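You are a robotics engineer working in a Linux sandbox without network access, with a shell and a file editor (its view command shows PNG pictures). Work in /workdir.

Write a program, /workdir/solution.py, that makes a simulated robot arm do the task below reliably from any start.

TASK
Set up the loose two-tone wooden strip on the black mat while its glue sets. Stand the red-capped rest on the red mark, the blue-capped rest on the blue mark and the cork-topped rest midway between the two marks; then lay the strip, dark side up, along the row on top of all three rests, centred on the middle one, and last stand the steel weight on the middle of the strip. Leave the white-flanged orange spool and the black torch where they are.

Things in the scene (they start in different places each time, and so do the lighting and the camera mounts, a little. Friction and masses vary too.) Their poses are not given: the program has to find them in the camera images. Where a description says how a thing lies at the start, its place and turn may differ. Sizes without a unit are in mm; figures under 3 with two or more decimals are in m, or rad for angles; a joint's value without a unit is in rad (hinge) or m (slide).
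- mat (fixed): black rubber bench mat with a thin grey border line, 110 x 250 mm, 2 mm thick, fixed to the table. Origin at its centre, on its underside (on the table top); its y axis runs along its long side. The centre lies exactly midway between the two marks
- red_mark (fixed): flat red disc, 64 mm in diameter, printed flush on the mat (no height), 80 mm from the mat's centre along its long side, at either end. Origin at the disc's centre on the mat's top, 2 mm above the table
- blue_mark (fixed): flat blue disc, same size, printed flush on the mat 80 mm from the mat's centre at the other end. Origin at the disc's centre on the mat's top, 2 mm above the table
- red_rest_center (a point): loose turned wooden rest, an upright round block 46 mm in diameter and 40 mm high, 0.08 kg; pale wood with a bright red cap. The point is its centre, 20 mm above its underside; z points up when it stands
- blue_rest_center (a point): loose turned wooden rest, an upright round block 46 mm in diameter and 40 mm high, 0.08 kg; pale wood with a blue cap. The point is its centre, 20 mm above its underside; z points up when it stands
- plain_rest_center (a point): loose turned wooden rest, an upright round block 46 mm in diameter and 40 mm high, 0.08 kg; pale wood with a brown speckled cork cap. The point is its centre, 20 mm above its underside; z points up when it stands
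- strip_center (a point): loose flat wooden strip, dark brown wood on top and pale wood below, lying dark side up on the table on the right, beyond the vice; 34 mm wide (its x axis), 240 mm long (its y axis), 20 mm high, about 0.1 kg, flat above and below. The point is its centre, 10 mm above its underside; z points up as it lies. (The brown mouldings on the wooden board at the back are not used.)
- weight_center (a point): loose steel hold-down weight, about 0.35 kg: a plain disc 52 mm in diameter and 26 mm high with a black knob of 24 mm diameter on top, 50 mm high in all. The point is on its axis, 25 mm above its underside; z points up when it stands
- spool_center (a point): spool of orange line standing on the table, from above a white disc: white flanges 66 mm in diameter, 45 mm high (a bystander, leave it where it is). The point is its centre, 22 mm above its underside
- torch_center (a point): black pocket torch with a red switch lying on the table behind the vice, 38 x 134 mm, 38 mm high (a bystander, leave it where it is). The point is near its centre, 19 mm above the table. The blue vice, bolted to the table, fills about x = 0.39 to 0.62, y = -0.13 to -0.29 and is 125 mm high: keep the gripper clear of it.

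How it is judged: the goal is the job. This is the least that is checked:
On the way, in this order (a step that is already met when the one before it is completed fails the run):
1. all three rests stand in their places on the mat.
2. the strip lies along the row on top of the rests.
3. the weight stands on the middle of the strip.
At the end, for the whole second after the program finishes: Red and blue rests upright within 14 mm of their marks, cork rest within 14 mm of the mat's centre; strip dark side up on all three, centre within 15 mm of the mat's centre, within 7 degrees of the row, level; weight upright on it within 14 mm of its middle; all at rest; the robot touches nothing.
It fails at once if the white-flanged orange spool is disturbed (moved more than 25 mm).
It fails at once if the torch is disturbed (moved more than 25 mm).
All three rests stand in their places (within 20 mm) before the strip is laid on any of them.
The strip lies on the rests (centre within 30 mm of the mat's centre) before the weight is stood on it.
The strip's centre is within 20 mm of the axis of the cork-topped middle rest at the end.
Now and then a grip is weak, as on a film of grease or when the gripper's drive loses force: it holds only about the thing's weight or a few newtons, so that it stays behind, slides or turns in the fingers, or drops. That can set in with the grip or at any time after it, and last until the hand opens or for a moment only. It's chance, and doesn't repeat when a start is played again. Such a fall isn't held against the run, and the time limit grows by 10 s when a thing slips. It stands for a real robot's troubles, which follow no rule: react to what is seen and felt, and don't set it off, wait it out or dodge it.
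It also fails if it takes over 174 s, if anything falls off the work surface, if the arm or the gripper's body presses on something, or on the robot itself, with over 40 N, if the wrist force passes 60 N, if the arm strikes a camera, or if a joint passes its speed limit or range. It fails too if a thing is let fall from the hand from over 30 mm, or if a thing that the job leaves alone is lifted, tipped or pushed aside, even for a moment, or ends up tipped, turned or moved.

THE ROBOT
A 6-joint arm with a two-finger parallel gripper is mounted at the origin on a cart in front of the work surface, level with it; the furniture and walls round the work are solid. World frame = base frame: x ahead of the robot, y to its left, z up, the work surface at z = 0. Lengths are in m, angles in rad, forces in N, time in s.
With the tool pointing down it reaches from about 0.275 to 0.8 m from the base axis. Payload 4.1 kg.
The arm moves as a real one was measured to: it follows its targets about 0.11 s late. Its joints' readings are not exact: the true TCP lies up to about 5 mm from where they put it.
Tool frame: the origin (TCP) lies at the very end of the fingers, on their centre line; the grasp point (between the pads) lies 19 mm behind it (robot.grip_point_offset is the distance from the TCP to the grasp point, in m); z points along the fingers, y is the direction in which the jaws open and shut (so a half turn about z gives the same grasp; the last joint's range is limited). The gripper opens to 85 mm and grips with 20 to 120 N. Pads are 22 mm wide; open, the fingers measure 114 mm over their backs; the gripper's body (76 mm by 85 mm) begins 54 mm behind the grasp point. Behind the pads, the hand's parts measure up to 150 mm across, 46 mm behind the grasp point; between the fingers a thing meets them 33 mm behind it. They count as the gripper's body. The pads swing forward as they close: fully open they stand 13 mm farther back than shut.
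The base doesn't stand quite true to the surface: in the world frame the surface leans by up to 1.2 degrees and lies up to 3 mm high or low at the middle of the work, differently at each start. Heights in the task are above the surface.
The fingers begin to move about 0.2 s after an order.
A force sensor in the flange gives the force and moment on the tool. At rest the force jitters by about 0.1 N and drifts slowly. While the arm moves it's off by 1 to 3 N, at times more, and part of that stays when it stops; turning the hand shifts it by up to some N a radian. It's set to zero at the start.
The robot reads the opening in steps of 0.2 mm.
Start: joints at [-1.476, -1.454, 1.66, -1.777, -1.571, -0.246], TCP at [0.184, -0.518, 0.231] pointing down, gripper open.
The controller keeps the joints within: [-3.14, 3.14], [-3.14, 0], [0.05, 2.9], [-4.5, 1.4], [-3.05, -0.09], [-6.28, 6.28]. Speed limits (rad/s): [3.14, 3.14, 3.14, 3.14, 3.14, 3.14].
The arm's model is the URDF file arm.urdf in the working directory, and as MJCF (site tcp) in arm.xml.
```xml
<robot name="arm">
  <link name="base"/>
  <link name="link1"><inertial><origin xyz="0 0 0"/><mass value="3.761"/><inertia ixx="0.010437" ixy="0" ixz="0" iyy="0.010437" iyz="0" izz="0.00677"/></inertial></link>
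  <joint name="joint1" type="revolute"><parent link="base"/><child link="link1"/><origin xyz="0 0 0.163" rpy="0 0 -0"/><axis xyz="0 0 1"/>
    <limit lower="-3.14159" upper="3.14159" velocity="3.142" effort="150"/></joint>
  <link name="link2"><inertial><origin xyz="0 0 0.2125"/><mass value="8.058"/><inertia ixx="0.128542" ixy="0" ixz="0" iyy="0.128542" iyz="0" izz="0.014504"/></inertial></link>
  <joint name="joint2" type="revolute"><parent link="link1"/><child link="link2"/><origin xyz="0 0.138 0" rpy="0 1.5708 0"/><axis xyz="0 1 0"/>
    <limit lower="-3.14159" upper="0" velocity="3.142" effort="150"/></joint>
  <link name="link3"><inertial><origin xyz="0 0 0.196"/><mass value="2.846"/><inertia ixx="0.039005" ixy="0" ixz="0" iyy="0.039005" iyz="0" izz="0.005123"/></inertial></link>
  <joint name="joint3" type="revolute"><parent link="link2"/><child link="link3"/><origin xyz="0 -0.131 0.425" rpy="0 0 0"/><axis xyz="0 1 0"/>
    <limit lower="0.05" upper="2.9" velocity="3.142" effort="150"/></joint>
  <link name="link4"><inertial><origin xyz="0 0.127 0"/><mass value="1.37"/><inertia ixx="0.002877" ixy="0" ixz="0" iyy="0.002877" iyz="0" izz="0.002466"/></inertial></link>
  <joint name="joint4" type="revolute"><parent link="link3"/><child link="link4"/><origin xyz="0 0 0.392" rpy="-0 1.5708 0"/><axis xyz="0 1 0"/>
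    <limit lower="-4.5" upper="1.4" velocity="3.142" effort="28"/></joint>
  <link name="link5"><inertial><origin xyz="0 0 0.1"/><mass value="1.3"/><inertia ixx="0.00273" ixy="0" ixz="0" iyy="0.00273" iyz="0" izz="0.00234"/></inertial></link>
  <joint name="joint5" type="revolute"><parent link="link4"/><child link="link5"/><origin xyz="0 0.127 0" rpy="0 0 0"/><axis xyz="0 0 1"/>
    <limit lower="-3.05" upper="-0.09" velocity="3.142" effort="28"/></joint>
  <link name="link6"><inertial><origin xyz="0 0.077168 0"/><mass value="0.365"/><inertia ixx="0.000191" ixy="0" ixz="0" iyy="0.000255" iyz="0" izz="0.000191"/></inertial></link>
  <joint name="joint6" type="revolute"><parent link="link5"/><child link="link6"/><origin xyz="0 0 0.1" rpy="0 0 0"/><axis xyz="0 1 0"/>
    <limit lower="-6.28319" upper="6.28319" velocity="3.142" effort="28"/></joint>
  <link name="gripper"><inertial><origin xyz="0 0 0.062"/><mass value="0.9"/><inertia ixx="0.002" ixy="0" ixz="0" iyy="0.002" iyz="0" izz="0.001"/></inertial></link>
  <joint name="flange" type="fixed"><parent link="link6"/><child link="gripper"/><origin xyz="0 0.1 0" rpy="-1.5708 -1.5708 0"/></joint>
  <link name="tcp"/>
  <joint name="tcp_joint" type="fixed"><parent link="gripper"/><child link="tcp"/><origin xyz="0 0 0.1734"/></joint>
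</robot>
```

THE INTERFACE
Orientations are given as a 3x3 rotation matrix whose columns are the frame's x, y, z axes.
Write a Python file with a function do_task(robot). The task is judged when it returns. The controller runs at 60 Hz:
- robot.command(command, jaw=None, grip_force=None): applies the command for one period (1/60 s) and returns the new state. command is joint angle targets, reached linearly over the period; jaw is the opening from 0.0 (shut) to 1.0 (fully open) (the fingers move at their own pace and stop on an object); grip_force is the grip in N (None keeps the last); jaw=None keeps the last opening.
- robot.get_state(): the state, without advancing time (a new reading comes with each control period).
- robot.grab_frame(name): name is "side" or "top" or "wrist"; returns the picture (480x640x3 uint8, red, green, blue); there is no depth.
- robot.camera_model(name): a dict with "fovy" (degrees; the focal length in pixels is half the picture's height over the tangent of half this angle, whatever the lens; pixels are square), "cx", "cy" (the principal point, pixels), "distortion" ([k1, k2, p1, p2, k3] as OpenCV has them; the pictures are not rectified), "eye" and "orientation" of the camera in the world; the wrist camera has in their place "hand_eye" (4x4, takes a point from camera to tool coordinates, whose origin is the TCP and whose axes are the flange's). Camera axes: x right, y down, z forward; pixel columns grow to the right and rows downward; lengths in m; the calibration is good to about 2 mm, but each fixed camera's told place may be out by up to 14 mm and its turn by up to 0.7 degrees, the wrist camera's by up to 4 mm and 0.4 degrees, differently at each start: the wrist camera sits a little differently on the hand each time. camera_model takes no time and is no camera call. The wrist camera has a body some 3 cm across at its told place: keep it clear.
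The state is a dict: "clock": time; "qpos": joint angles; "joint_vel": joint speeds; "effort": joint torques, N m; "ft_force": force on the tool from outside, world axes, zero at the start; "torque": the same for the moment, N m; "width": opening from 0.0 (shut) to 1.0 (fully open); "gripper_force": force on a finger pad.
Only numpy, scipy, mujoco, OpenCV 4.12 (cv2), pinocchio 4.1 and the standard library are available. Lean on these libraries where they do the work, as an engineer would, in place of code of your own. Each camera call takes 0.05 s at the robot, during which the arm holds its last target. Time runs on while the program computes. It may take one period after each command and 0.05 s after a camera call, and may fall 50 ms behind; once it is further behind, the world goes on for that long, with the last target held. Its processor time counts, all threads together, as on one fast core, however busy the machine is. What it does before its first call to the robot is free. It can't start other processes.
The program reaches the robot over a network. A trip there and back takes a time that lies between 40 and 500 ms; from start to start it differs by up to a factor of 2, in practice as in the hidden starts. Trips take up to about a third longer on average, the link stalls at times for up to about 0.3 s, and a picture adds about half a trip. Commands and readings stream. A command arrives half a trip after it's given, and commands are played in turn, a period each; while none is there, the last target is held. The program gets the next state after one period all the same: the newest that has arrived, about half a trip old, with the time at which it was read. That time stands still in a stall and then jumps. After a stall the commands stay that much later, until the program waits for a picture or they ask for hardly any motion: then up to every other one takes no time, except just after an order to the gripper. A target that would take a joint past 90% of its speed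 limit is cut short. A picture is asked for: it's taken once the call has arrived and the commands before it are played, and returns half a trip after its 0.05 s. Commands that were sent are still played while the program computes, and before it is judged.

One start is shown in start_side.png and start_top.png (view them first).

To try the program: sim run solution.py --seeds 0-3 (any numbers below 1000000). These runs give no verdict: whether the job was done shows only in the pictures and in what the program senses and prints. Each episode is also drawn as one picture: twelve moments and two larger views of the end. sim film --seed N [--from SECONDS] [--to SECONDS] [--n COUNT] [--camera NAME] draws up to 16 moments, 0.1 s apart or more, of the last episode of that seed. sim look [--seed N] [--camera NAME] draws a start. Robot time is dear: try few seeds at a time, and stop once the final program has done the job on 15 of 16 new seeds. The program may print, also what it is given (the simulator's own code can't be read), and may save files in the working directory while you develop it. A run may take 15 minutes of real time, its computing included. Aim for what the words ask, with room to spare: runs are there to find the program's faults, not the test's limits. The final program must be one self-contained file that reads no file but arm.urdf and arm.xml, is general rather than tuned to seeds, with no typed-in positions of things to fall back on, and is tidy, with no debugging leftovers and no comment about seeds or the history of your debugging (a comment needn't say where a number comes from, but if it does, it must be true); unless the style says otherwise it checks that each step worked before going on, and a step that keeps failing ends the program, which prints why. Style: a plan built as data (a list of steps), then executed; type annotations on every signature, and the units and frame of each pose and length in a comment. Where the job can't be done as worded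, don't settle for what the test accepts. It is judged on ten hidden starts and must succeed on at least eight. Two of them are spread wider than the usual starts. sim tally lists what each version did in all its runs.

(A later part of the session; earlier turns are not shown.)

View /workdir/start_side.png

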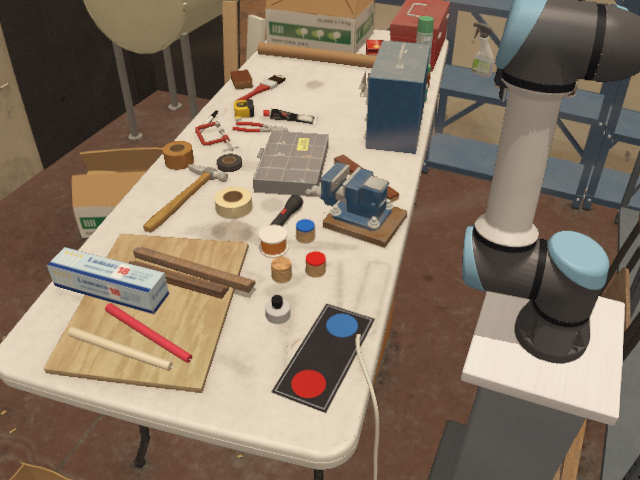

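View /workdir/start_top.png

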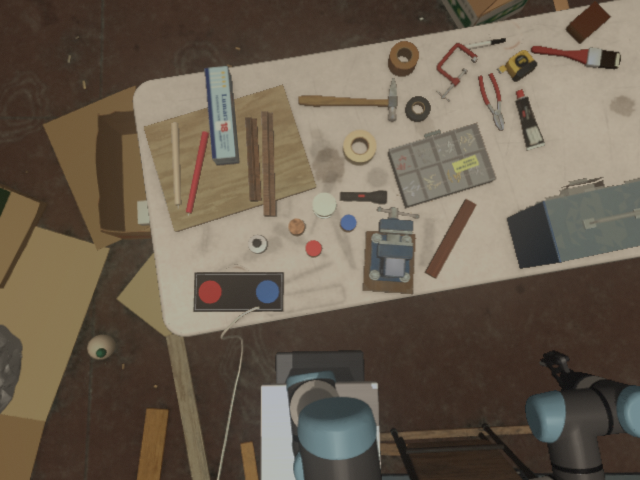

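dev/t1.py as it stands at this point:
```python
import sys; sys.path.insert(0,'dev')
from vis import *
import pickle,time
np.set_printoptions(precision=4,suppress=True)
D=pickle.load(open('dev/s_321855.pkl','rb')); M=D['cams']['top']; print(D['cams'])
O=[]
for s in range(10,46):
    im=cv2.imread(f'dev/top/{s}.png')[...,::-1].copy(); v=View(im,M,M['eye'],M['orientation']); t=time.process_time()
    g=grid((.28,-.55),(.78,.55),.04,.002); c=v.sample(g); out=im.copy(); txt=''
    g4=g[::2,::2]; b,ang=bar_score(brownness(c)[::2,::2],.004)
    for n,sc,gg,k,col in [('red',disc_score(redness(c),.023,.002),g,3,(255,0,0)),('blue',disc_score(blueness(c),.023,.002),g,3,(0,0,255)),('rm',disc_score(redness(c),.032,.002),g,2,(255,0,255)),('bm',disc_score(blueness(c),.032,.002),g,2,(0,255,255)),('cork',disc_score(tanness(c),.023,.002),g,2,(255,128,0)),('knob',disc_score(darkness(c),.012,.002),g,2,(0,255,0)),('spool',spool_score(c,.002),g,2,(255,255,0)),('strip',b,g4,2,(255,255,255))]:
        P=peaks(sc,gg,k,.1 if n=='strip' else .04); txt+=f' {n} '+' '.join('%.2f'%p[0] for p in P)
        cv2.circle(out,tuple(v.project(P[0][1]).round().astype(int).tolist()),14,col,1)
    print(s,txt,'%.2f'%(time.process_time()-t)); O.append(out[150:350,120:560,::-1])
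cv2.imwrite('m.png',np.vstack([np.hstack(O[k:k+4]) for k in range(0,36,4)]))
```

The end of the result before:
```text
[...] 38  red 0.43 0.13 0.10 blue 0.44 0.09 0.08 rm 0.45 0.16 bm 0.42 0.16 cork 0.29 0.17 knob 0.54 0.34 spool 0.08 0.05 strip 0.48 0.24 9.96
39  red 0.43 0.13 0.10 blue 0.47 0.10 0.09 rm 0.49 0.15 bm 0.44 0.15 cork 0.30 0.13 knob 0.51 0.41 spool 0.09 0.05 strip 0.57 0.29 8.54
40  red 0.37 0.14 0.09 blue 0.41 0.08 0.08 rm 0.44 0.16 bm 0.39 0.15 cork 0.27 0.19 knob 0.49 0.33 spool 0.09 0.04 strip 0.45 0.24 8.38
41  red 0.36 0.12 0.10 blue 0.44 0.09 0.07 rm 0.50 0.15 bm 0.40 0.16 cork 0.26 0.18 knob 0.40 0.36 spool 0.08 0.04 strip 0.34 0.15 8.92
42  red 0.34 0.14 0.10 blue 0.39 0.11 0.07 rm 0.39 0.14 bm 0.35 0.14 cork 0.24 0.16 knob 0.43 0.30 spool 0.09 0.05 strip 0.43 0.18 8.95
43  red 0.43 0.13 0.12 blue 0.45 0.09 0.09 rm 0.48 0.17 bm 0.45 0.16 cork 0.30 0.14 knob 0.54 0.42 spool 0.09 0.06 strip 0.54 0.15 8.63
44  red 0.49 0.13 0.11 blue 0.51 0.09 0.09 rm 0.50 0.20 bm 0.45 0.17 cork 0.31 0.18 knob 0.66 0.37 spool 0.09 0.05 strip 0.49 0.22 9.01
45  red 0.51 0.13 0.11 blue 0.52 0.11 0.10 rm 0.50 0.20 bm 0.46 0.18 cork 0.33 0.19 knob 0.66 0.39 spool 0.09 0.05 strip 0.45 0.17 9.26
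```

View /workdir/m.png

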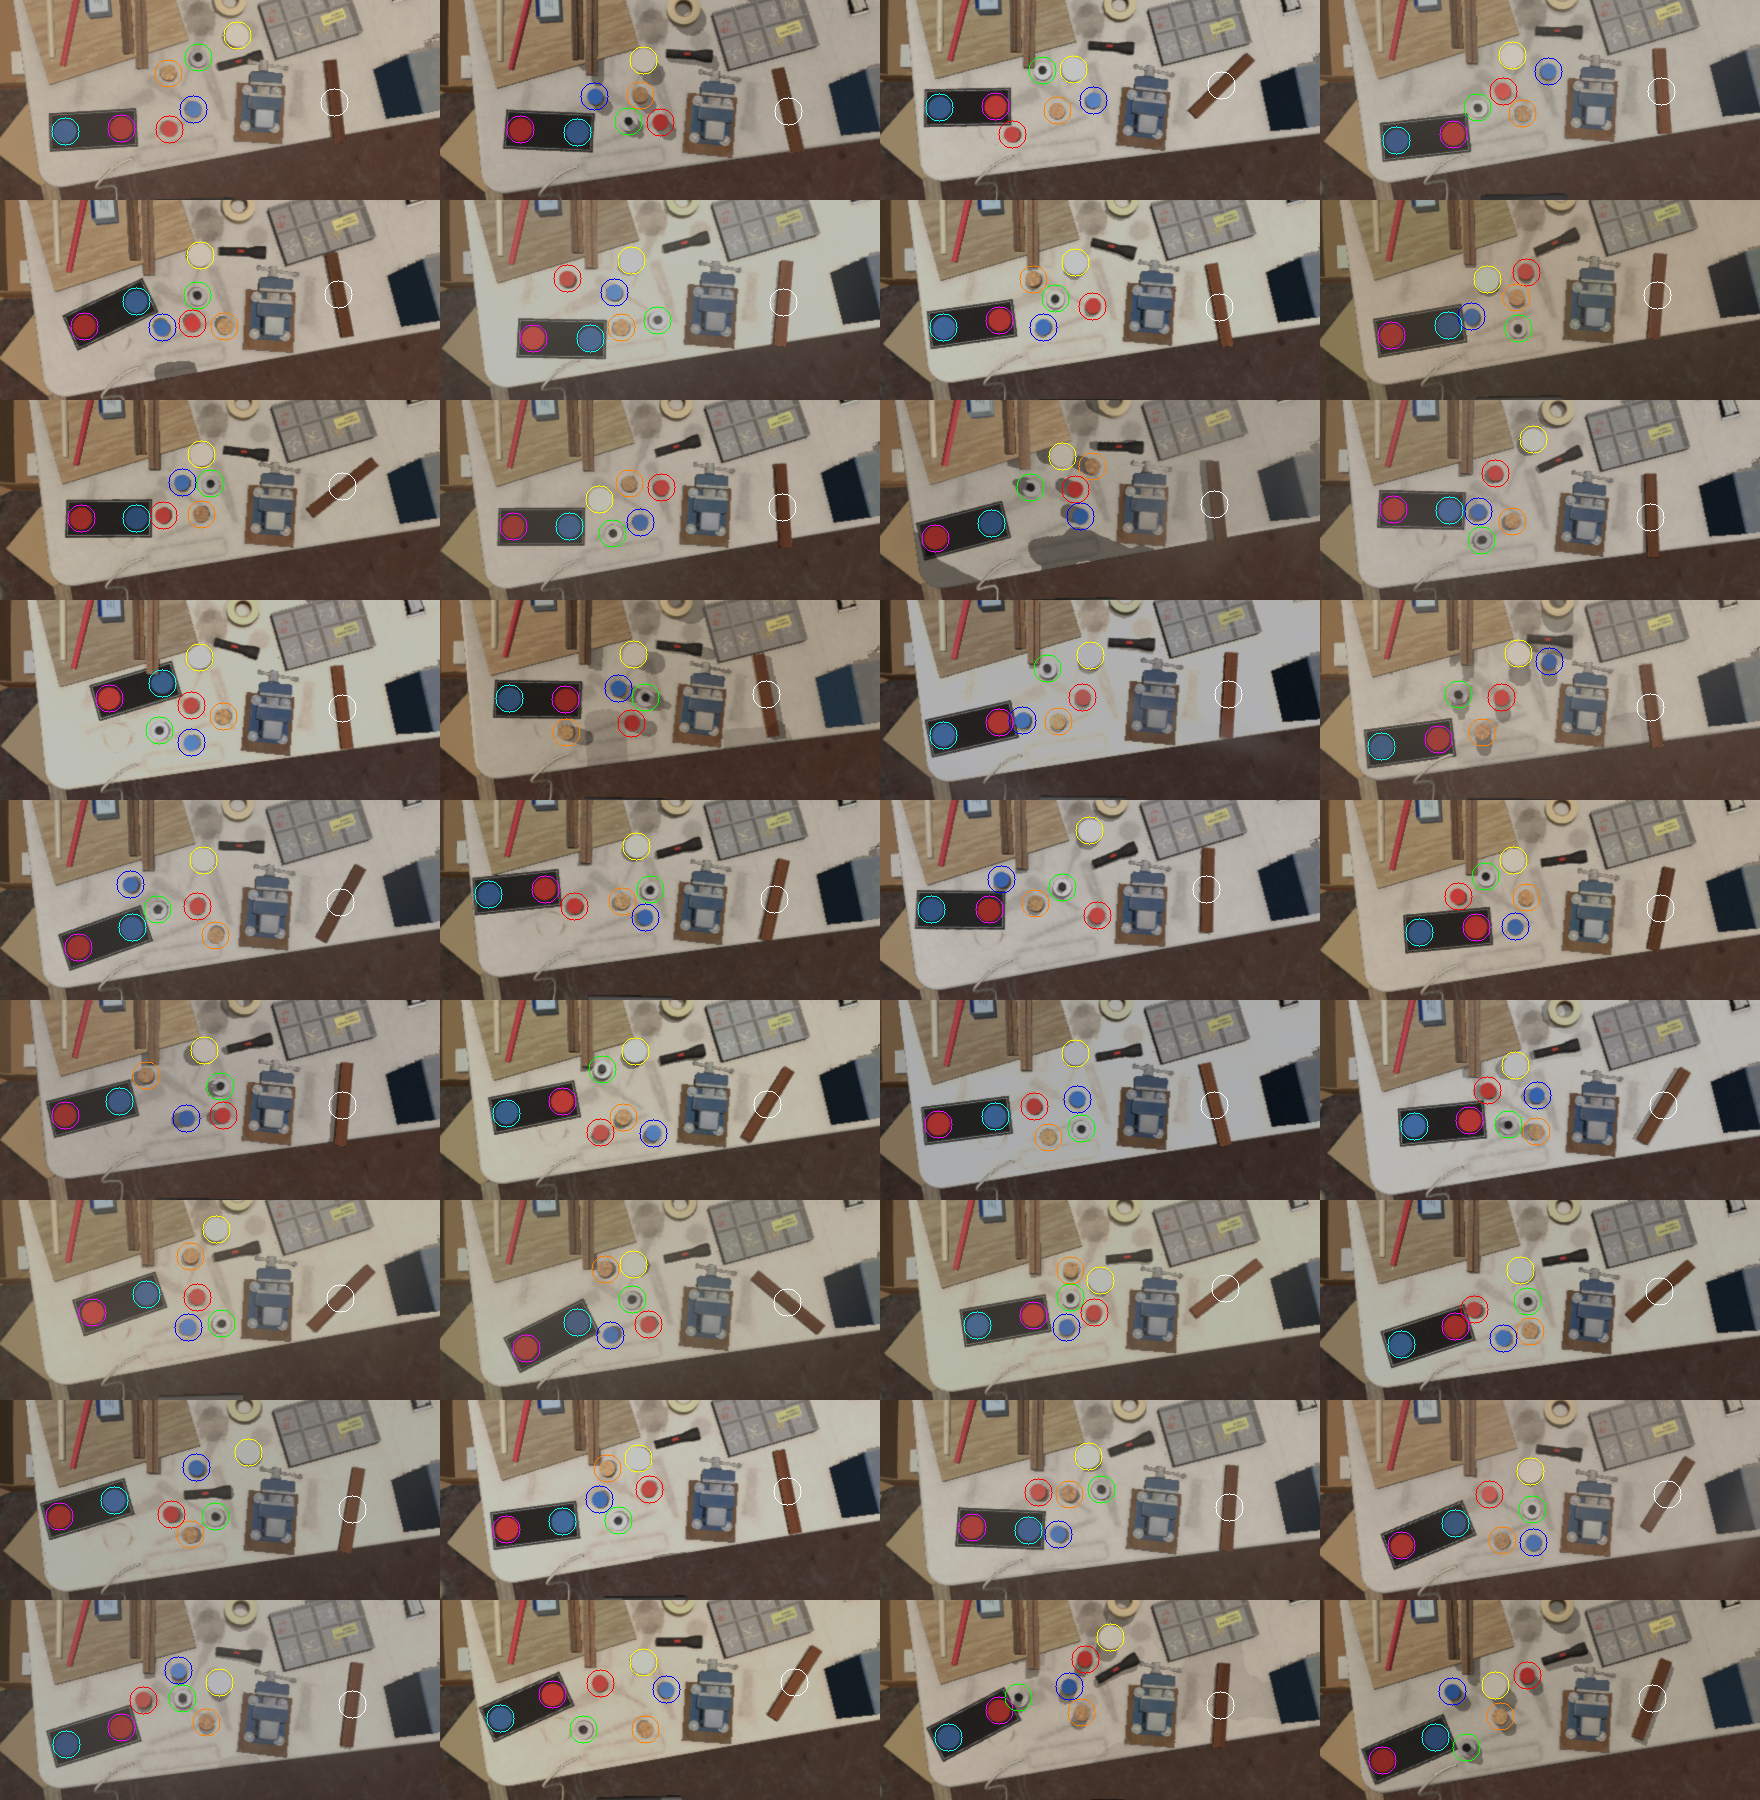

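```bash
cd /workdir; mkdir -p dev/wr; for s in $(seq 10 25); do f=$(sim look --seed $s --camera wrist | awk '{print $2}'); mv $f dev/wr/$s.png; done; python -c "
import cv2,numpy as np
I=[cv2.imread(f'dev/wr/{i}.png')[320:440] for i in range(10,26)]
I=[cv2.resize(np.hstack([i[:,95:205],i[:,435:545]]),None,fx=2,fy=2) for i in I]
for i in I: i[40]=(0,255,0); i[:,164]=(0,255,0); i[:,266]=(0,255,0)
cv2.imwrite('m.png',np.vstack([np.hstack(I[k:k+4]) for k in range(0,16,4)]))"
sed -i 's/^import pickle,time/import pickle,time; cv2.setNumThreads(1)/; s/range(10,46)/range(10,13)/; /^cv2.imwrite/d' dev/t1.py; OPENBLAS_NUM_THREADS=1 python -m cProfile -s tottime dev/t1.py | sed -n 9,25p
```

View /workdir/m.png

```text
10  red 0.40 0.11 0.11 blue 0.40 0.10 0.07 rm 0.40 0.15 bm 0.38 0.14 cork 0.29 0.12 knob 0.53 0.36 spool 0.09 0.05 strip 0.50 0.23 9.22
11  red 0.49 0.13 0.11 blue 0.53 0.11 0.10 rm 0.51 0.19 bm 0.44 0.20 cork 0.31 0.20 knob 0.64 0.39 spool 0.09 0.04 strip 0.52 0.26 9.04
12  red 0.44 0.14 0.10 blue 0.44 0.09 0.09 rm 0.51 0.17 bm 0.44 0.16 cork 0.29 0.18 knob 0.56 0.44 spool 0.09 0.05 strip 0.48 0.14 9.08
         125211 function calls (122739 primitive calls) in 27.945 seconds

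   Ordered by: internal time

   ncalls  tottime  percall  cumtime  percall filename:lineno(function)
      762   25.161    0.033   25.161    0.033 {filter2D}
      201    0.848    0.004    0.848    0.004 {built-in method numpy.asanyarray}
      919    0.427    0.000    0.427    0.000 {method 'reduce' of 'numpy.ufunc' objects}
      189    0.242    0.001    0.242    0.001 {method 'copy' of 'numpy.ndarray' objects}
       21    0.238    0.011    0.238    0.011 {method 'sort' of 'numpy.ndarray' objects}
        3    0.147    0.049    8.602    2.867 vis.py:56(bar_score)
       24    0.108    0.004    0.336    0.014 vis.py:70(peaks)
       90    0.077    0.001    0.388    0.004 _linalg.py:2623(norm)
       27    0.065    0.002    0.075    0.003 vis.py:23(project)
```

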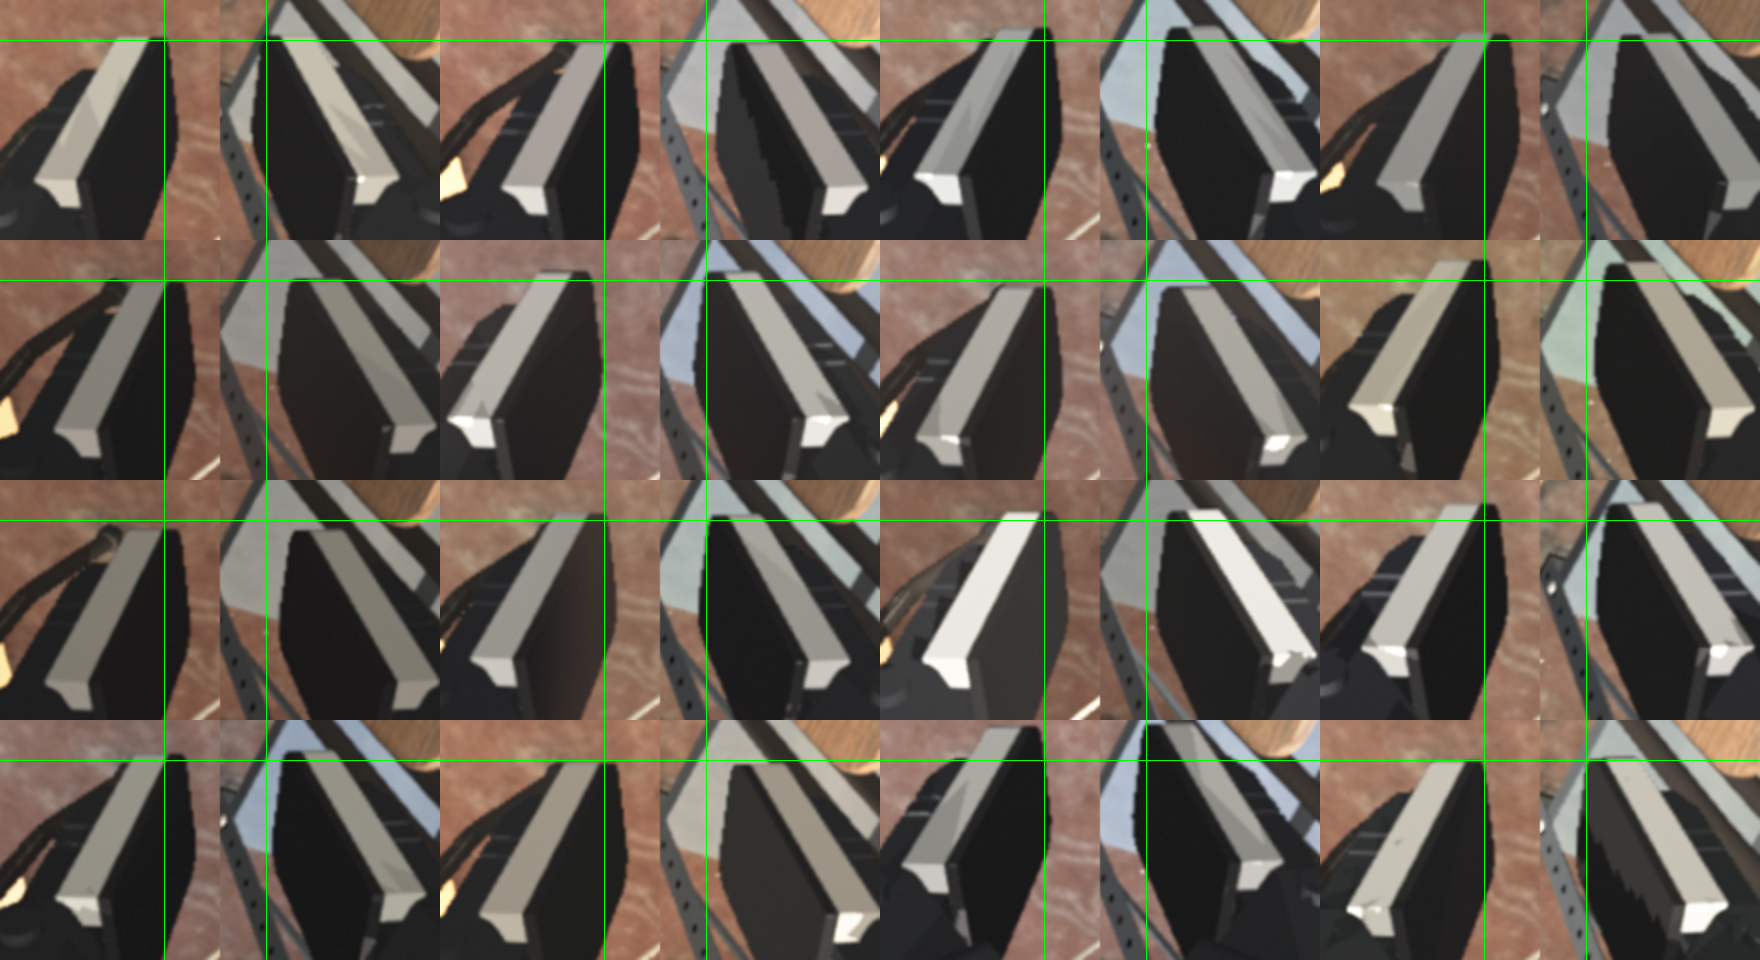

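```bash
cd /workdir; cat > dev/a_head.py <<'E'
"""Set a wooden strip up on three rests on the mat and hold it down with a weight.

The overhead camera finds things roughly; the wrist camera measures each before it is
gripped, in the hand before it is set down, and again once it stands in its place.

Lengths are in m, angles in rad, forces in N, times in s, picture lengths in px.
World frame: the robot's base (x ahead, y left, z up).  Tool frame: origin at the TCP,
z along the fingers, y along the jaws' travel, x towards the wrist camera.
A thing's frame: origin at the middle of its top face, z up, x along its length.
"""
from __future__ import annotations

from dataclasses import dataclass, field
from typing import Any, Callable, Sequence

import cv2
import mujoco
import numpy as np
from scipy.optimize import least_squares

cv2.setNumThreads(1)

Array = np.ndarray
UP = np.array([0.0, 0.0, 1.0])  # world


class StepFailed(Exception):
    """An attempt went wrong; the step may be tried again."""


class GiveUp(Exception):
    """The job cannot be finished."""


# ---------------------------------------------------------------- geometry

def turn(vector: Sequence[float] | Array) -> Array:
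    """Rotation matrix of a rotation vector (rad)."""
    return cv2.Rodrigues(np.asarray(vector, float))[0]


def heading(yaw: float) -> Array:
    """Level unit vector in the world at `yaw` (rad) from its x axis."""
    return np.array([np.cos(yaw), np.sin(yaw), 0.0])


def nearest_half_turn(yaw: float, reference: float) -> float:
    """The angle that equals `yaw` up to half turns and is closest to `reference` (rad)."""
    return reference + (yaw - reference + np.pi / 2) % np.pi - np.pi / 2


def bearing(point: Array) -> float:
    """Direction (rad) of a world point or vector about the z axis."""
    return float(np.arctan2(point[1], point[0]))


def arc(radius: float, z: float = 0.0, start: float = 0.0, end: float = 2 * np.pi) -> Array:
    """Outline of an arc about the z axis: rows of point (m) and unit tangent."""
    a = np.linspace(start, end, 48, endpoint=False)
    return np.column_stack([radius * np.cos(a), radius * np.sin(a), np.full_like(a, z),
                            -np.sin(a), np.cos(a), np.zeros_like(a)])


def line(start: Sequence[float], end: Sequence[float], count: int) -> Array:
    """Outline of a straight edge: rows of point (m) and unit tangent."""
    points = np.linspace(start, end, count)
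    along = points[-1] - points[0]
    return np.hstack([points, np.tile(along / np.linalg.norm(along), (count, 1))])


def plane_grid(low: Sequence[float] | Array, high: Sequence[float] | Array, z: float, cell: float) -> Array:
    """World points (m), `cell` apart, of a level rectangle; rows run along x, columns along y."""
    x, y = np.meshgrid(np.arange(low[0], high[0], cell), np.arange(low[1], high[1], cell), indexing="ij")
    return np.stack([x, y, np.full_like(x, z)], axis=-1)

E
cat > dev/b_vision.py <<'E'

# ---------------------------------------------------------------- vision

class View:
    """A picture with the camera's lens and pose.  Colours are scaled so that the table is 1."""

    def __init__(self, image: Array, lens: dict[str, Any], eye: Array, axes: Array) -> None:
        self.focal = image.shape[0] / 2 / np.tan(np.radians(lens["fovy"]) / 2)  # px
        self.principal = np.array([lens["cx"], lens["cy"]])  # px
        self.distortion = lens["distortion"]
        self.eye = np.asarray(eye, float)  # m, world (or tool frame, for the mount's calibration)
        self.axes = np.asarray(axes, float)  # the camera's axes in the same frame
        pixels = image[::4, ::4].reshape(-1, 3).astype(np.float32)
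        level = pixels.min(axis=1)
        low, high = np.percentile(level, [80, 97])
        white = np.median(pixels[(level >= low) & (level <= high)], axis=0)
        self.colour = image.astype(np.float32) / np.maximum(white, 1)

    def project(self, points: Array) -> Array:
        """Pixels at which points (m) appear."""
        local = (points - self.eye) @ self.axes
        depth = np.maximum(local[..., 2], 1e-3)
        x, y = np.clip(local[..., 0] / depth, -1, 1), np.clip(local[..., 1] / depth, -1, 1)
        k1, k2, p1, p2, k3 = self.distortion
        r2 = x * x + y * y
        gain = 1 + r2 * (k1 + r2 * (k2 + r2 * k3))
        bent = np.stack([x * gain + 2 * p1 * x * y + p2 * (r2 + 2 * x * x),
                         y * gain + 2 * p2 * x * y + p1 * (r2 + 2 * y * y)], axis=-1)
        return bent * self.focal + self.principal

    def at_pixels(self, pixels: Array) -> Array:
        """Colours at a 2-D array of pixels."""
        return cv2.remap(self.colour, pixels.astype(np.float32), None, cv2.INTER_LINEAR,
                         borderMode=cv2.BORDER_REPLICATE)

    def at_points(self, points: Array) -> Array:
        """Colours at a 2-D array of points (m)."""
        return self.at_pixels(self.project(points))

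    def place_outline(self, outline: Array, origin: Array, axes: Array) -> tuple[Array, Array]:
        """Pixels and unit normals of an outline whose frame has this origin (m) and these axes."""
        points = origin + outline[:, :3] @ axes.T
        pixels = self.project(points)
        along = self.project(points + 1e-4 * outline[:, 3:] @ axes.T) - pixels
        along /= np.linalg.norm(along, axis=-1, keepdims=True) + 1e-12
        return pixels, along[..., ::-1] * [1, -1]

    def edge_strength(self, pixels: Array, normals: Array, shading: float) -> Array:
        """Colour step across edges.  With little `shading`, shadows hardly count, only hue."""
        step = self.at_pixels(pixels + normals) - self.at_pixels(pixels - normals)
        red, green, blue = step[..., 0], step[..., 1], step[..., 2]
        return np.sqrt((red - green) ** 2 + (green - blue) ** 2 + (shading * green) ** 2)


def redness(colour: Array) -> Array:
    """High on the red cap and the red mark."""
    return (colour[..., 0] - np.maximum(colour[..., 1], colour[..., 2])) / (colour[..., 0] + 0.3)


def blueness(colour: Array) -> Array:
    """High on the blue cap and the blue mark."""
    return (colour[..., 2] - colour[..., 0]) / (colour[..., 2] + 0.3)


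def tanness(colour: Array) -> Array:
    """High on cork and pale wood."""
    return 2 * (colour[..., 1] - colour[..., 2]) / (colour[..., 1] + 0.3)


def brownness(colour: Array) -> Array:
    """High on the strip's dark side."""
    red, green = colour[..., 0], colour[..., 1]
    return np.minimum((red - green) / (red + 0.15), 0.4) + 0.3 * (1 - np.minimum(green, 1))


def darkness(colour: Array) -> Array:
    """High on the weight's black knob."""
    return 1 - np.minimum(np.maximum(colour[..., 0], colour[..., 2]) / 0.7, 1)


def box_mean(values: Array, width: float, cell: float, length: float | None = None) -> Array:
    """Mean over a box (m) about each cell of a grid; `length` runs down the rows."""
    size = tuple(2 * int(side / cell / 2) + 1 for side in (width, length or width))
    return cv2.blur(values, size, borderType=cv2.BORDER_REPLICATE)


def box_spread(values: Array, width: float, cell: float, length: float | None = None) -> Array:
    """Standard deviation over the same box as `box_mean`."""
    square = box_mean(values * values, width, cell, length)
    return np.sqrt(np.maximum(square - box_mean(values, width, cell, length) ** 2, 0))


def ring(values: Array, radius: float, cell: float) -> Array:
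    """Stack of the values found at 12 places on a circle of `radius` (m) about each cell."""
    pad = int(radius / cell) + 1
    padded = cv2.copyMakeBorder(values, pad, pad, pad, pad, cv2.BORDER_REPLICATE)
    steps = [pad + np.round(heading(a)[:2] * radius / cell).astype(int) for a in np.arange(12) * np.pi / 6]
    return np.stack([padded[i:i + values.shape[0], j:j + values.shape[1]] for i, j in steps])


def disc_score(values: Array, radius: float, cell: float) -> Array:
    """How well each cell is the centre of a disc (m) of high values among low ones."""
    smooth = box_mean(values, 0.005, cell)
    inside, outside = ring(smooth, radius - 0.004, cell), ring(np.maximum(smooth, 0), radius + 0.005, cell)
    filled = np.minimum(box_mean(values, radius, cell), inside.mean(axis=0) - 0.5 * inside.std(axis=0))
    return filled - outside.mean(axis=0) - 0.7 * outside.std(axis=0)


def white_disc_score(colour: Array, radius: float, cell: float) -> Array:
    """How well each cell is the centre of a plain white disc (m) on the nearly white table."""
    middle = box_mean(colour, 1.2 * radius, cell)
    rim = np.abs(ring(colour, radius + 0.002, cell) - middle) @ np.ones(3, np.float32)
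    return (np.minimum(rim, 0.16).mean(axis=0) - box_spread(colour, 1.2 * radius, cell).sum(axis=-1)
            - np.maximum(0.85 - middle[..., 1], 0))


def bar_score(values: Array, length: float, width: float, cell: float) -> tuple[Array, Array]:
    """How well each cell is the centre of a bar (m) of high values, and that bar's yaw (rad)."""
    rows, columns = values.shape
    side = int(np.hypot(rows, columns)) + 1
    best, best_yaw = np.full(values.shape, -1, np.float32), np.zeros(values.shape)
    aside = round((width / 2 + 0.011) / cell)
    for yaw in np.arange(45) * np.pi / 45:
        warp = cv2.getRotationMatrix2D((columns / 2, rows / 2), -np.degrees(yaw), 1)
        warp[:, 2] += [(side - columns) / 2, (side - rows) / 2]
        turned = cv2.warpAffine(values, warp, (side, side), borderMode=cv2.BORDER_REPLICATE)
        inside = (box_mean(turned, width - 0.008, cell, length - cell)
                  - box_spread(turned, width - 0.008, cell, length - cell))
        flank = box_mean(turned, 0.012, cell, length)
        score = inside - np.maximum(np.roll(flank, aside, axis=1), np.roll(flank, -aside, axis=1))
        score = cv2.warpAffine(score, warp, (columns, rows), flags=cv2.INTER_LINEAR | cv2.WARP_INVERSE_MAP)
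        best_yaw[score > best] = yaw
        best = np.maximum(best, score)
    return best, best_yaw


def peaks(score: Array, spacing: int, count: int) -> list[tuple[int, int]]:
    """The highest cells of a score, best first, at least `spacing` cells apart."""
    left, found = score.copy(), []
    for _ in range(count):
        row, column = (int(i) for i in np.unravel_index(left.argmax(), left.shape))
        found.append((row, column))
        cv2.circle(left, (column, row), spacing, -9.0, -1)
    return found


@dataclass
class Fit:
    """Pose of an outline's frame, and how much of the outline lies on edges in the picture."""
    origin: Array  # m, in the view's frame
    axes: Array
    support: float  # 0 to 1

    @property
    def yaw(self) -> float:
        """Direction (rad) of the frame's x axis."""
        return bearing(self.axes[:, 0])


def scan_outline(view: View, outline: Array, origins: Array, axes: Array, shading: float) -> Array:
    """The one of several origins (m) that lays an outline on the strongest edges."""
    pixels, normals = view.place_outline(outline, origins[:, None], axes)
    strength = np.sqrt(view.edge_strength(pixels, 1.5 * normals, shading))
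    return origins[strength.mean(axis=1).argmax()]


def fit_outline(view: View, outline: Array, origin: Array, axes: Array, slack: Sequence[float],
                shading: float, reaches: Sequence[float] = (8, 4, 2.5)) -> Fit:
    """Pull an outline on to the edges found within `reaches` (px) of it.

    `slack` is how far it may plausibly shift (m) along, and turn (rad) about, its own axes.
    """
    free = np.flatnonzero(slack)
    scale = np.asarray(slack)[free]

    def pose(amounts: Array) -> tuple[Array, Array]:
        change = np.zeros(6)
        change[free] = amounts * scale
        return origin + axes @ change[:3], axes @ turn(change[3:])

    def misfit(amounts: Array) -> Array:
        at, turned = pose(amounts)
        gaps = ((view.project(at + outline[:, :3] @ turned.T) - edges) * normals).sum(axis=1)
        return np.concatenate([gaps * clear, 0.3 * amounts])

    solution = np.zeros(len(free))
    for reach in reaches:
        pixels, normals = view.place_outline(outline, *pose(solution))
        steps = np.arange(-reach, reach + 0.1, 0.25)
        probes = pixels[:, None] + steps[:, None] * normals[:, None]
        strength = view.edge_strength(probes, normals[:, None], shading)
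        strongest = strength.max(axis=1, keepdims=True)
        near_peak = np.abs(steps - steps[strength.argmax(axis=1), None]) <= 1.5
        weights = np.maximum(strength - 0.6 * strongest, 0) * near_peak + 1e-9
        edges = pixels + normals * (weights @ steps / weights.sum(axis=1))[:, None]
        clear = strongest[:, 0] > 0.035
        solution = least_squares(misfit, solution, loss="cauchy", f_scale=reach / 5, max_nfev=12).x
    on_edge = clear & (np.abs(misfit(solution)[:len(outline)]) < 1.0)
    return Fit(*pose(solution), float(on_edge.mean()))

E
cat > dev/t2.py <<'E'
exec(open('dev/a_head.py').read()+open('dev/b_vision.py').read())
import pickle,time
np.set_printoptions(precision=2,suppress=True)
D=pickle.load(open('dev/s_321855.pkl','rb')); M=D['cams']['wrist']; H=M['hand_eye']
def pads(tip=-.013,w=.011,g=.0425):
    return np.vstack([e for s in(-1,1) for e in(line((-w+.002,s*g,tip),(w-.004,s*g,tip),12),line((-w,s*g,tip-.005),(-w,s*g,tip-.018),8),line((w,s*(g+.001),tip),(w,s*(g+.007),tip),10))])
o=pads(); a=np.arange(-.007,.0071,.001); G=np.stack(np.meshgrid(a,a,a),-1).reshape(-1,3)
O=[];T=[]
ims=[cv2.imread(f'dev/wr/{s}.png')[...,::-1].copy() for s in range(10,26)]+[s[0] for s in D['shots'][:4]]
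for im in ims:
    t=time.process_time()
    v=View(im,M,H[:3,3],H[:3,:3]); p=scan_outline(v,o,G,np.eye(3),1.); f=fit_outline(v,o,p,np.eye(3),[.004]*3+[0]*3,1.,(3,2.5)); print(p*1e3,f.origin*1e3,f.support,time.process_time()-t); T.append(f.origin)
    b=cv2.resize(im,None,fx=3,fy=3)
    for q in v.place_outline(o,f.origin,f.axes)[0]: cv2.circle(b,tuple((q*3+1).round().astype(int).tolist()),1,(0,255,0),-1)
    O.append(np.hstack([b[960:1290,390:610],b[960:1290,1310:1530]])[...,::-1])
print(np.mean(T[:16],0)*1e3,np.std(T[:16],0)*1e3)
cv2.imwrite('m.png',np.vstack([np.hstack(O[k:k+4]) for k in range(0,20,4)]))
M=D['cams']['top']
for s in range(10,46):
    im=cv2.imread(f'dev/top/{s}.png')[...,::-1].copy(); t=time.process_time(); v=View(im,M,M['eye'],M['orientation'])
    c0=.0025; g=plane_grid((.28,-.55),(.78,.55),.04,c0); c=v.at_points(g); txt=''
    b,ang=bar_score(brownness(c[::2,::2]),.24,.034,2*c0)
    for n,sc in [('red',disc_score(redness(c),.023,c0)),('blue',disc_score(blueness(c),.023,c0)),('rm',disc_score(redness(c),.032,c0)),('bm',disc_score(blueness(c),.032,c0)),('cork',disc_score(tanness(c),.023,c0)),('knob',disc_score(darkness(c),.012,c0)),('spool',white_disc_score(c,.033,c0)),('strip',b)]:
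        P=peaks(sc,16,2); txt+=f' {n} '+' '.join('%.2f'%sc[p] for p in P)
    print(s,txt,'%.0f'%np.degrees(ang[P[0]]),'%.2f'%(time.process_time()-t))
E
OPENBLAS_NUM_THREADS=1 python dev/t2.py
```

View /workdir/m.png

```text
[-3. -3. -1.] [-2.78 -2.83 -1.23] 0.7 1.1278320919999998
[-4.  1. -1.] [-4.13  1.38 -0.56] 0.6166666666666667 0.10498899100000036
[ 3.  0. -4.] [ 2.68 -0.12 -3.96] 0.7166666666666667 0.0948200990000001
[ 0.  2. -5.] [ 0.03  1.75 -4.76] 0.48333333333333334 0.6352753010000001
[-2.  1. -3.] [-2.63  1.14 -2.35] 0.6666666666666666 0.13991260299999997
[ 0. -3. -4.] [-0.21 -3.4  -4.09] 0.6666666666666666 0.30393702499999975
[-2. -1. -5.] [-1.98 -0.99 -5.4 ] 0.6333333333333333 0.13447774800000012
[ 2.  0. -4.] [ 1.66 -0.39 -4.05] 0.5333333333333333 0.14921878800000066
[-3.  1. -5.] [-3.03  0.82 -4.55] 0.65 0.15088676299999992
[ 0. -2. -2.] [ 0.22 -1.9  -1.65] 0.6666666666666666 0.2715443200000003
[ 0.  0. -4.] [-0.67  0.36 -3.13] 0.7 0.12525412400000047
[ 1.  0. -4.] [ 0.3   0.38 -2.62] 0.6333333333333333 0.13753040799999994
[0. 1. 0.] [-0.22  0.77 -0.27] 0.7 0.14135821600000043
[-1.  0. -6.] [-1.57  0.63 -4.95] 0.5833333333333334 0.16557966299999993
[ 2. -3.  0.] [ 2.22 -2.8  -0.19] 0.5666666666666667 0.17309026000000038
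[-3. -2. -2.] [-2.79 -2.3  -2.15] 0.6166666666666667 0.17669597400000026
[-1. -2. -5.] [-1.41 -2.35 -4.24] 0.7166666666666667 0.27221671799999925
[-1. -2. -5.] [-1.22 -2.32 -4.34] 0.6666666666666666 0.1258315320000003
[-1. -2. -4.] [-1.17 -2.3  -4.3 ] 0.7 0.26551366099999996
[ 0. -2. -6.] [-0.34 -1.9  -5.67] 0.6 0.17349176899999996
[-0.81 -0.47 -2.87] [1.94 1.62 1.69]
10  red 0.27 0.08 blue 0.26 0.04 rm 0.32 0.02 bm 0.30 0.02 cork 0.21 0.02 knob 0.36 0.18 spool 0.15 0.10 strip 0.38 0.20 4 1.45
11  red 0.36 0.10 blue 0.37 0.03 rm 0.41 0.03 bm 0.35 0.03 cork 0.22 0.02 knob 0.46 0.22 spool 0.15 0.12 strip 0.41 0.23 12 0.20
12  red 0.31 0.09 blue 0.29 0.04 rm 0.40 0.02 bm 0.37 0.05 cork 0.18 0.02 knob 0.32 0.25 spool 0.15 0.13 strip 0.36 0.16 136 0.26
13  red 0.28 0.09 blue 0.28 0.04 rm 0.34 0.03 bm 0.31 0.03 cork 0.19 0.02 knob 0.22 0.16 spool 0.15 0.10 strip 0.37 0.22 0 0.27
14  red 0.37 0.09 blue 0.36 0.04 rm 0.37 0.03 bm 0.37 0.03 cork 0.23 0.02 knob 0.40 0.23 spool 0.15 0.14 strip 0.39 0.20 8 0.29
15  red 0.27 0.09 blue 0.27 0.04 rm 0.31 0.02 bm 0.29 0.04 cork 0.20 0.03 knob 0.17 0.16 spool 0.12 0.11 strip 0.34 0.21 172 0.23
16  red 0.30 0.10 blue 0.33 0.04 rm 0.41 0.02 bm 0.36 0.06 cork 0.20 0.02 knob 0.41 0.24 spool 0.14 0.14 strip 0.40 0.21 8 0.28
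17  red 0.29 0.10 blue 0.30 0.04 rm 0.33 0.03 bm 0.30 0.06 cork 0.19 0.02 knob 0.30 0.17 spool 0.15 0.11 strip 0.34 0.19 172 0.24
18  red 0.31 0.10 blue 0.31 0.05 rm 0.40 0.02 bm 0.34 0.03 cork 0.20 0.03 knob 0.38 0.23 spool 0.15 0.13 strip 0.39 0.15 128 0.25
19  red 0.30 0.08 blue 0.28 0.05 rm 0.29 0.02 bm 0.29 0.02 cork 0.20 0.02 knob 0.24 0.21 spool 0.15 0.11 strip 0.42 0.21 0 0.24
20  red 0.33 0.11 blue 0.33 0.04 rm 0.42 0.03 bm 0.35 0.03 cork 0.21 0.02 knob 0.40 0.23 spool 0.15 0.14 strip 0.16 0.16 172 0.29
21  red 0.28 0.09 blue 0.27 0.05 rm 0.28 0.02 bm 0.29 0.02 cork 0.17 0.02 knob 0.29 0.17 spool 0.15 0.10 strip 0.39 0.20 0 0.29
22  red 0.27 0.08 blue 0.27 0.06 rm 0.39 0.02 bm 0.28 0.04 cork 0.22 0.01 knob 0.34 0.25 spool 0.15 0.12 strip 0.43 0.25 4 0.25
23  red 0.32 0.08 blue 0.35 0.04 rm 0.39 0.03 bm 0.37 0.03 cork 0.23 0.02 knob 0.46 0.23 spool 0.15 0.13 strip 0.35 0.16 8 0.44
24  red 0.24 0.07 blue 0.32 0.04 rm 0.39 0.02 bm 0.36 0.01 cork 0.22 0.03 knob 0.34 0.21 spool 0.14 0.11 strip 0.41 0.21 172 0.29
25  red 0.29 0.10 blue 0.27 0.04 rm 0.32 0.02 bm 0.29 0.02 cork 0.18 0.02 knob 0.33 0.14 spool 0.15 0.12 strip 0.27 0.17 8 0.43
26  red 0.28 0.09 blue 0.28 0.04 rm 0.35 0.02 bm 0.33 0.03 cork 0.19 0.02 knob 0.27 0.20 spool 0.15 0.12 strip 0.32 0.16 152 0.86
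27  red 0.34 0.09 blue 0.32 0.04 rm 0.41 0.03 bm 0.35 0.03 cork 0.22 0.02 knob 0.41 0.26 spool 0.15 0.12 strip 0.39 0.21 164 0.32
28  red 0.33 0.09 blue 0.35 0.03 rm 0.42 0.03 bm 0.34 0.04 cork 0.24 0.02 knob 0.37 0.25 spool 0.15 0.14 strip 0.42 0.16 176 0.29
29  red 0.35 0.10 blue 0.31 0.05 rm 0.41 0.03 bm 0.37 0.02 cork 0.21 0.02 knob 0.38 0.24 spool 0.15 0.13 strip 0.39 0.22 168 0.32
30  red 0.31 0.09 blue 0.29 0.05 rm 0.33 0.03 bm 0.31 0.02 cork 0.20 0.02 knob 0.37 0.22 spool 0.15 0.10 strip 0.36 0.20 172 0.31
31  red 0.26 0.09 blue 0.31 0.04 rm 0.39 0.03 bm 0.37 0.08 cork 0.21 0.02 knob 0.31 0.26 spool 0.15 0.14 strip 0.39 0.16 148 0.26
32  red 0.32 0.08 blue 0.32 0.04 rm 0.42 0.02 bm 0.38 0.03 cork 0.23 0.02 knob 0.37 0.26 spool 0.13 0.13 strip 0.42 0.24 12 0.25
33  red 0.34 0.09 blue 0.33 0.04 rm 0.42 0.03 bm 0.35 0.03 cork 0.20 0.02 knob 0.48 0.23 spool 0.15 0.10 strip 0.39 0.18 148 0.25
34  red 0.24 0.09 blue 0.27 0.04 rm 0.31 0.02 bm 0.28 0.06 cork 0.19 0.02 knob 0.25 0.16 spool 0.15 0.14 strip 0.31 0.16 136 0.25
35  red 0.25 0.09 blue 0.26 0.04 rm 0.29 0.01 bm 0.24 0.02 cork 0.16 0.02 knob 0.28 0.16 spool 0.14 0.13 strip 0.32 0.14 48 0.25
36  red 0.28 0.09 blue 0.25 0.04 rm 0.34 0.02 bm 0.32 0.06 cork 0.19 0.01 knob 0.33 0.18 spool 0.15 0.14 strip 0.36 0.17 128 0.26
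37  red 0.30 0.09 blue 0.32 0.04 rm 0.41 0.04 bm 0.37 0.04 cork 0.20 0.03 knob 0.42 0.25 spool 0.14 0.13 strip 0.40 0.15 132 0.27
38  red 0.31 0.10 blue 0.29 0.04 rm 0.36 0.02 bm 0.34 0.03 cork 0.22 0.02 knob 0.35 0.19 spool 0.13 0.13 strip 0.37 0.21 168 0.28
39  red 0.30 0.06 blue 0.32 0.04 rm 0.40 0.02 bm 0.34 0.03 cork 0.20 0.04 knob 0.27 0.22 spool 0.14 0.11 strip 0.46 0.26 8 0.24
40  red 0.27 0.10 blue 0.29 0.04 rm 0.34 0.03 bm 0.32 0.02 cork 0.19 0.03 knob 0.31 0.19 spool 0.15 0.10 strip 0.34 0.19 172 0.24
41  red 0.25 0.08 blue 0.27 0.04 rm 0.40 0.02 bm 0.32 0.02 cork 0.17 0.02 knob 0.21 0.18 spool 0.14 0.13 strip 0.25 0.17 144 0.58
42  red 0.25 0.10 blue 0.28 0.04 rm 0.30 0.02 bm 0.26 0.07 cork 0.17 0.01 knob 0.24 0.16 spool 0.16 0.14 strip 0.32 0.17 172 0.26
43  red 0.30 0.09 blue 0.30 0.04 rm 0.40 0.02 bm 0.36 0.06 cork 0.20 0.03 knob 0.36 0.24 spool 0.16 0.13 strip 0.42 0.16 144 0.26
44  red 0.33 0.09 blue 0.31 0.04 rm 0.40 0.03 bm 0.35 0.02 cork 0.21 0.02 knob 0.48 0.23 spool 0.15 0.13 strip 0.37 0.20 176 0.28
45  red 0.36 0.09 blue 0.34 0.04 rm 0.39 0.03 bm 0.36 0.03 cork 0.24 0.02 knob 0.47 0.24 spool 0.15 0.11 strip 0.38 0.17 160 0.29
```

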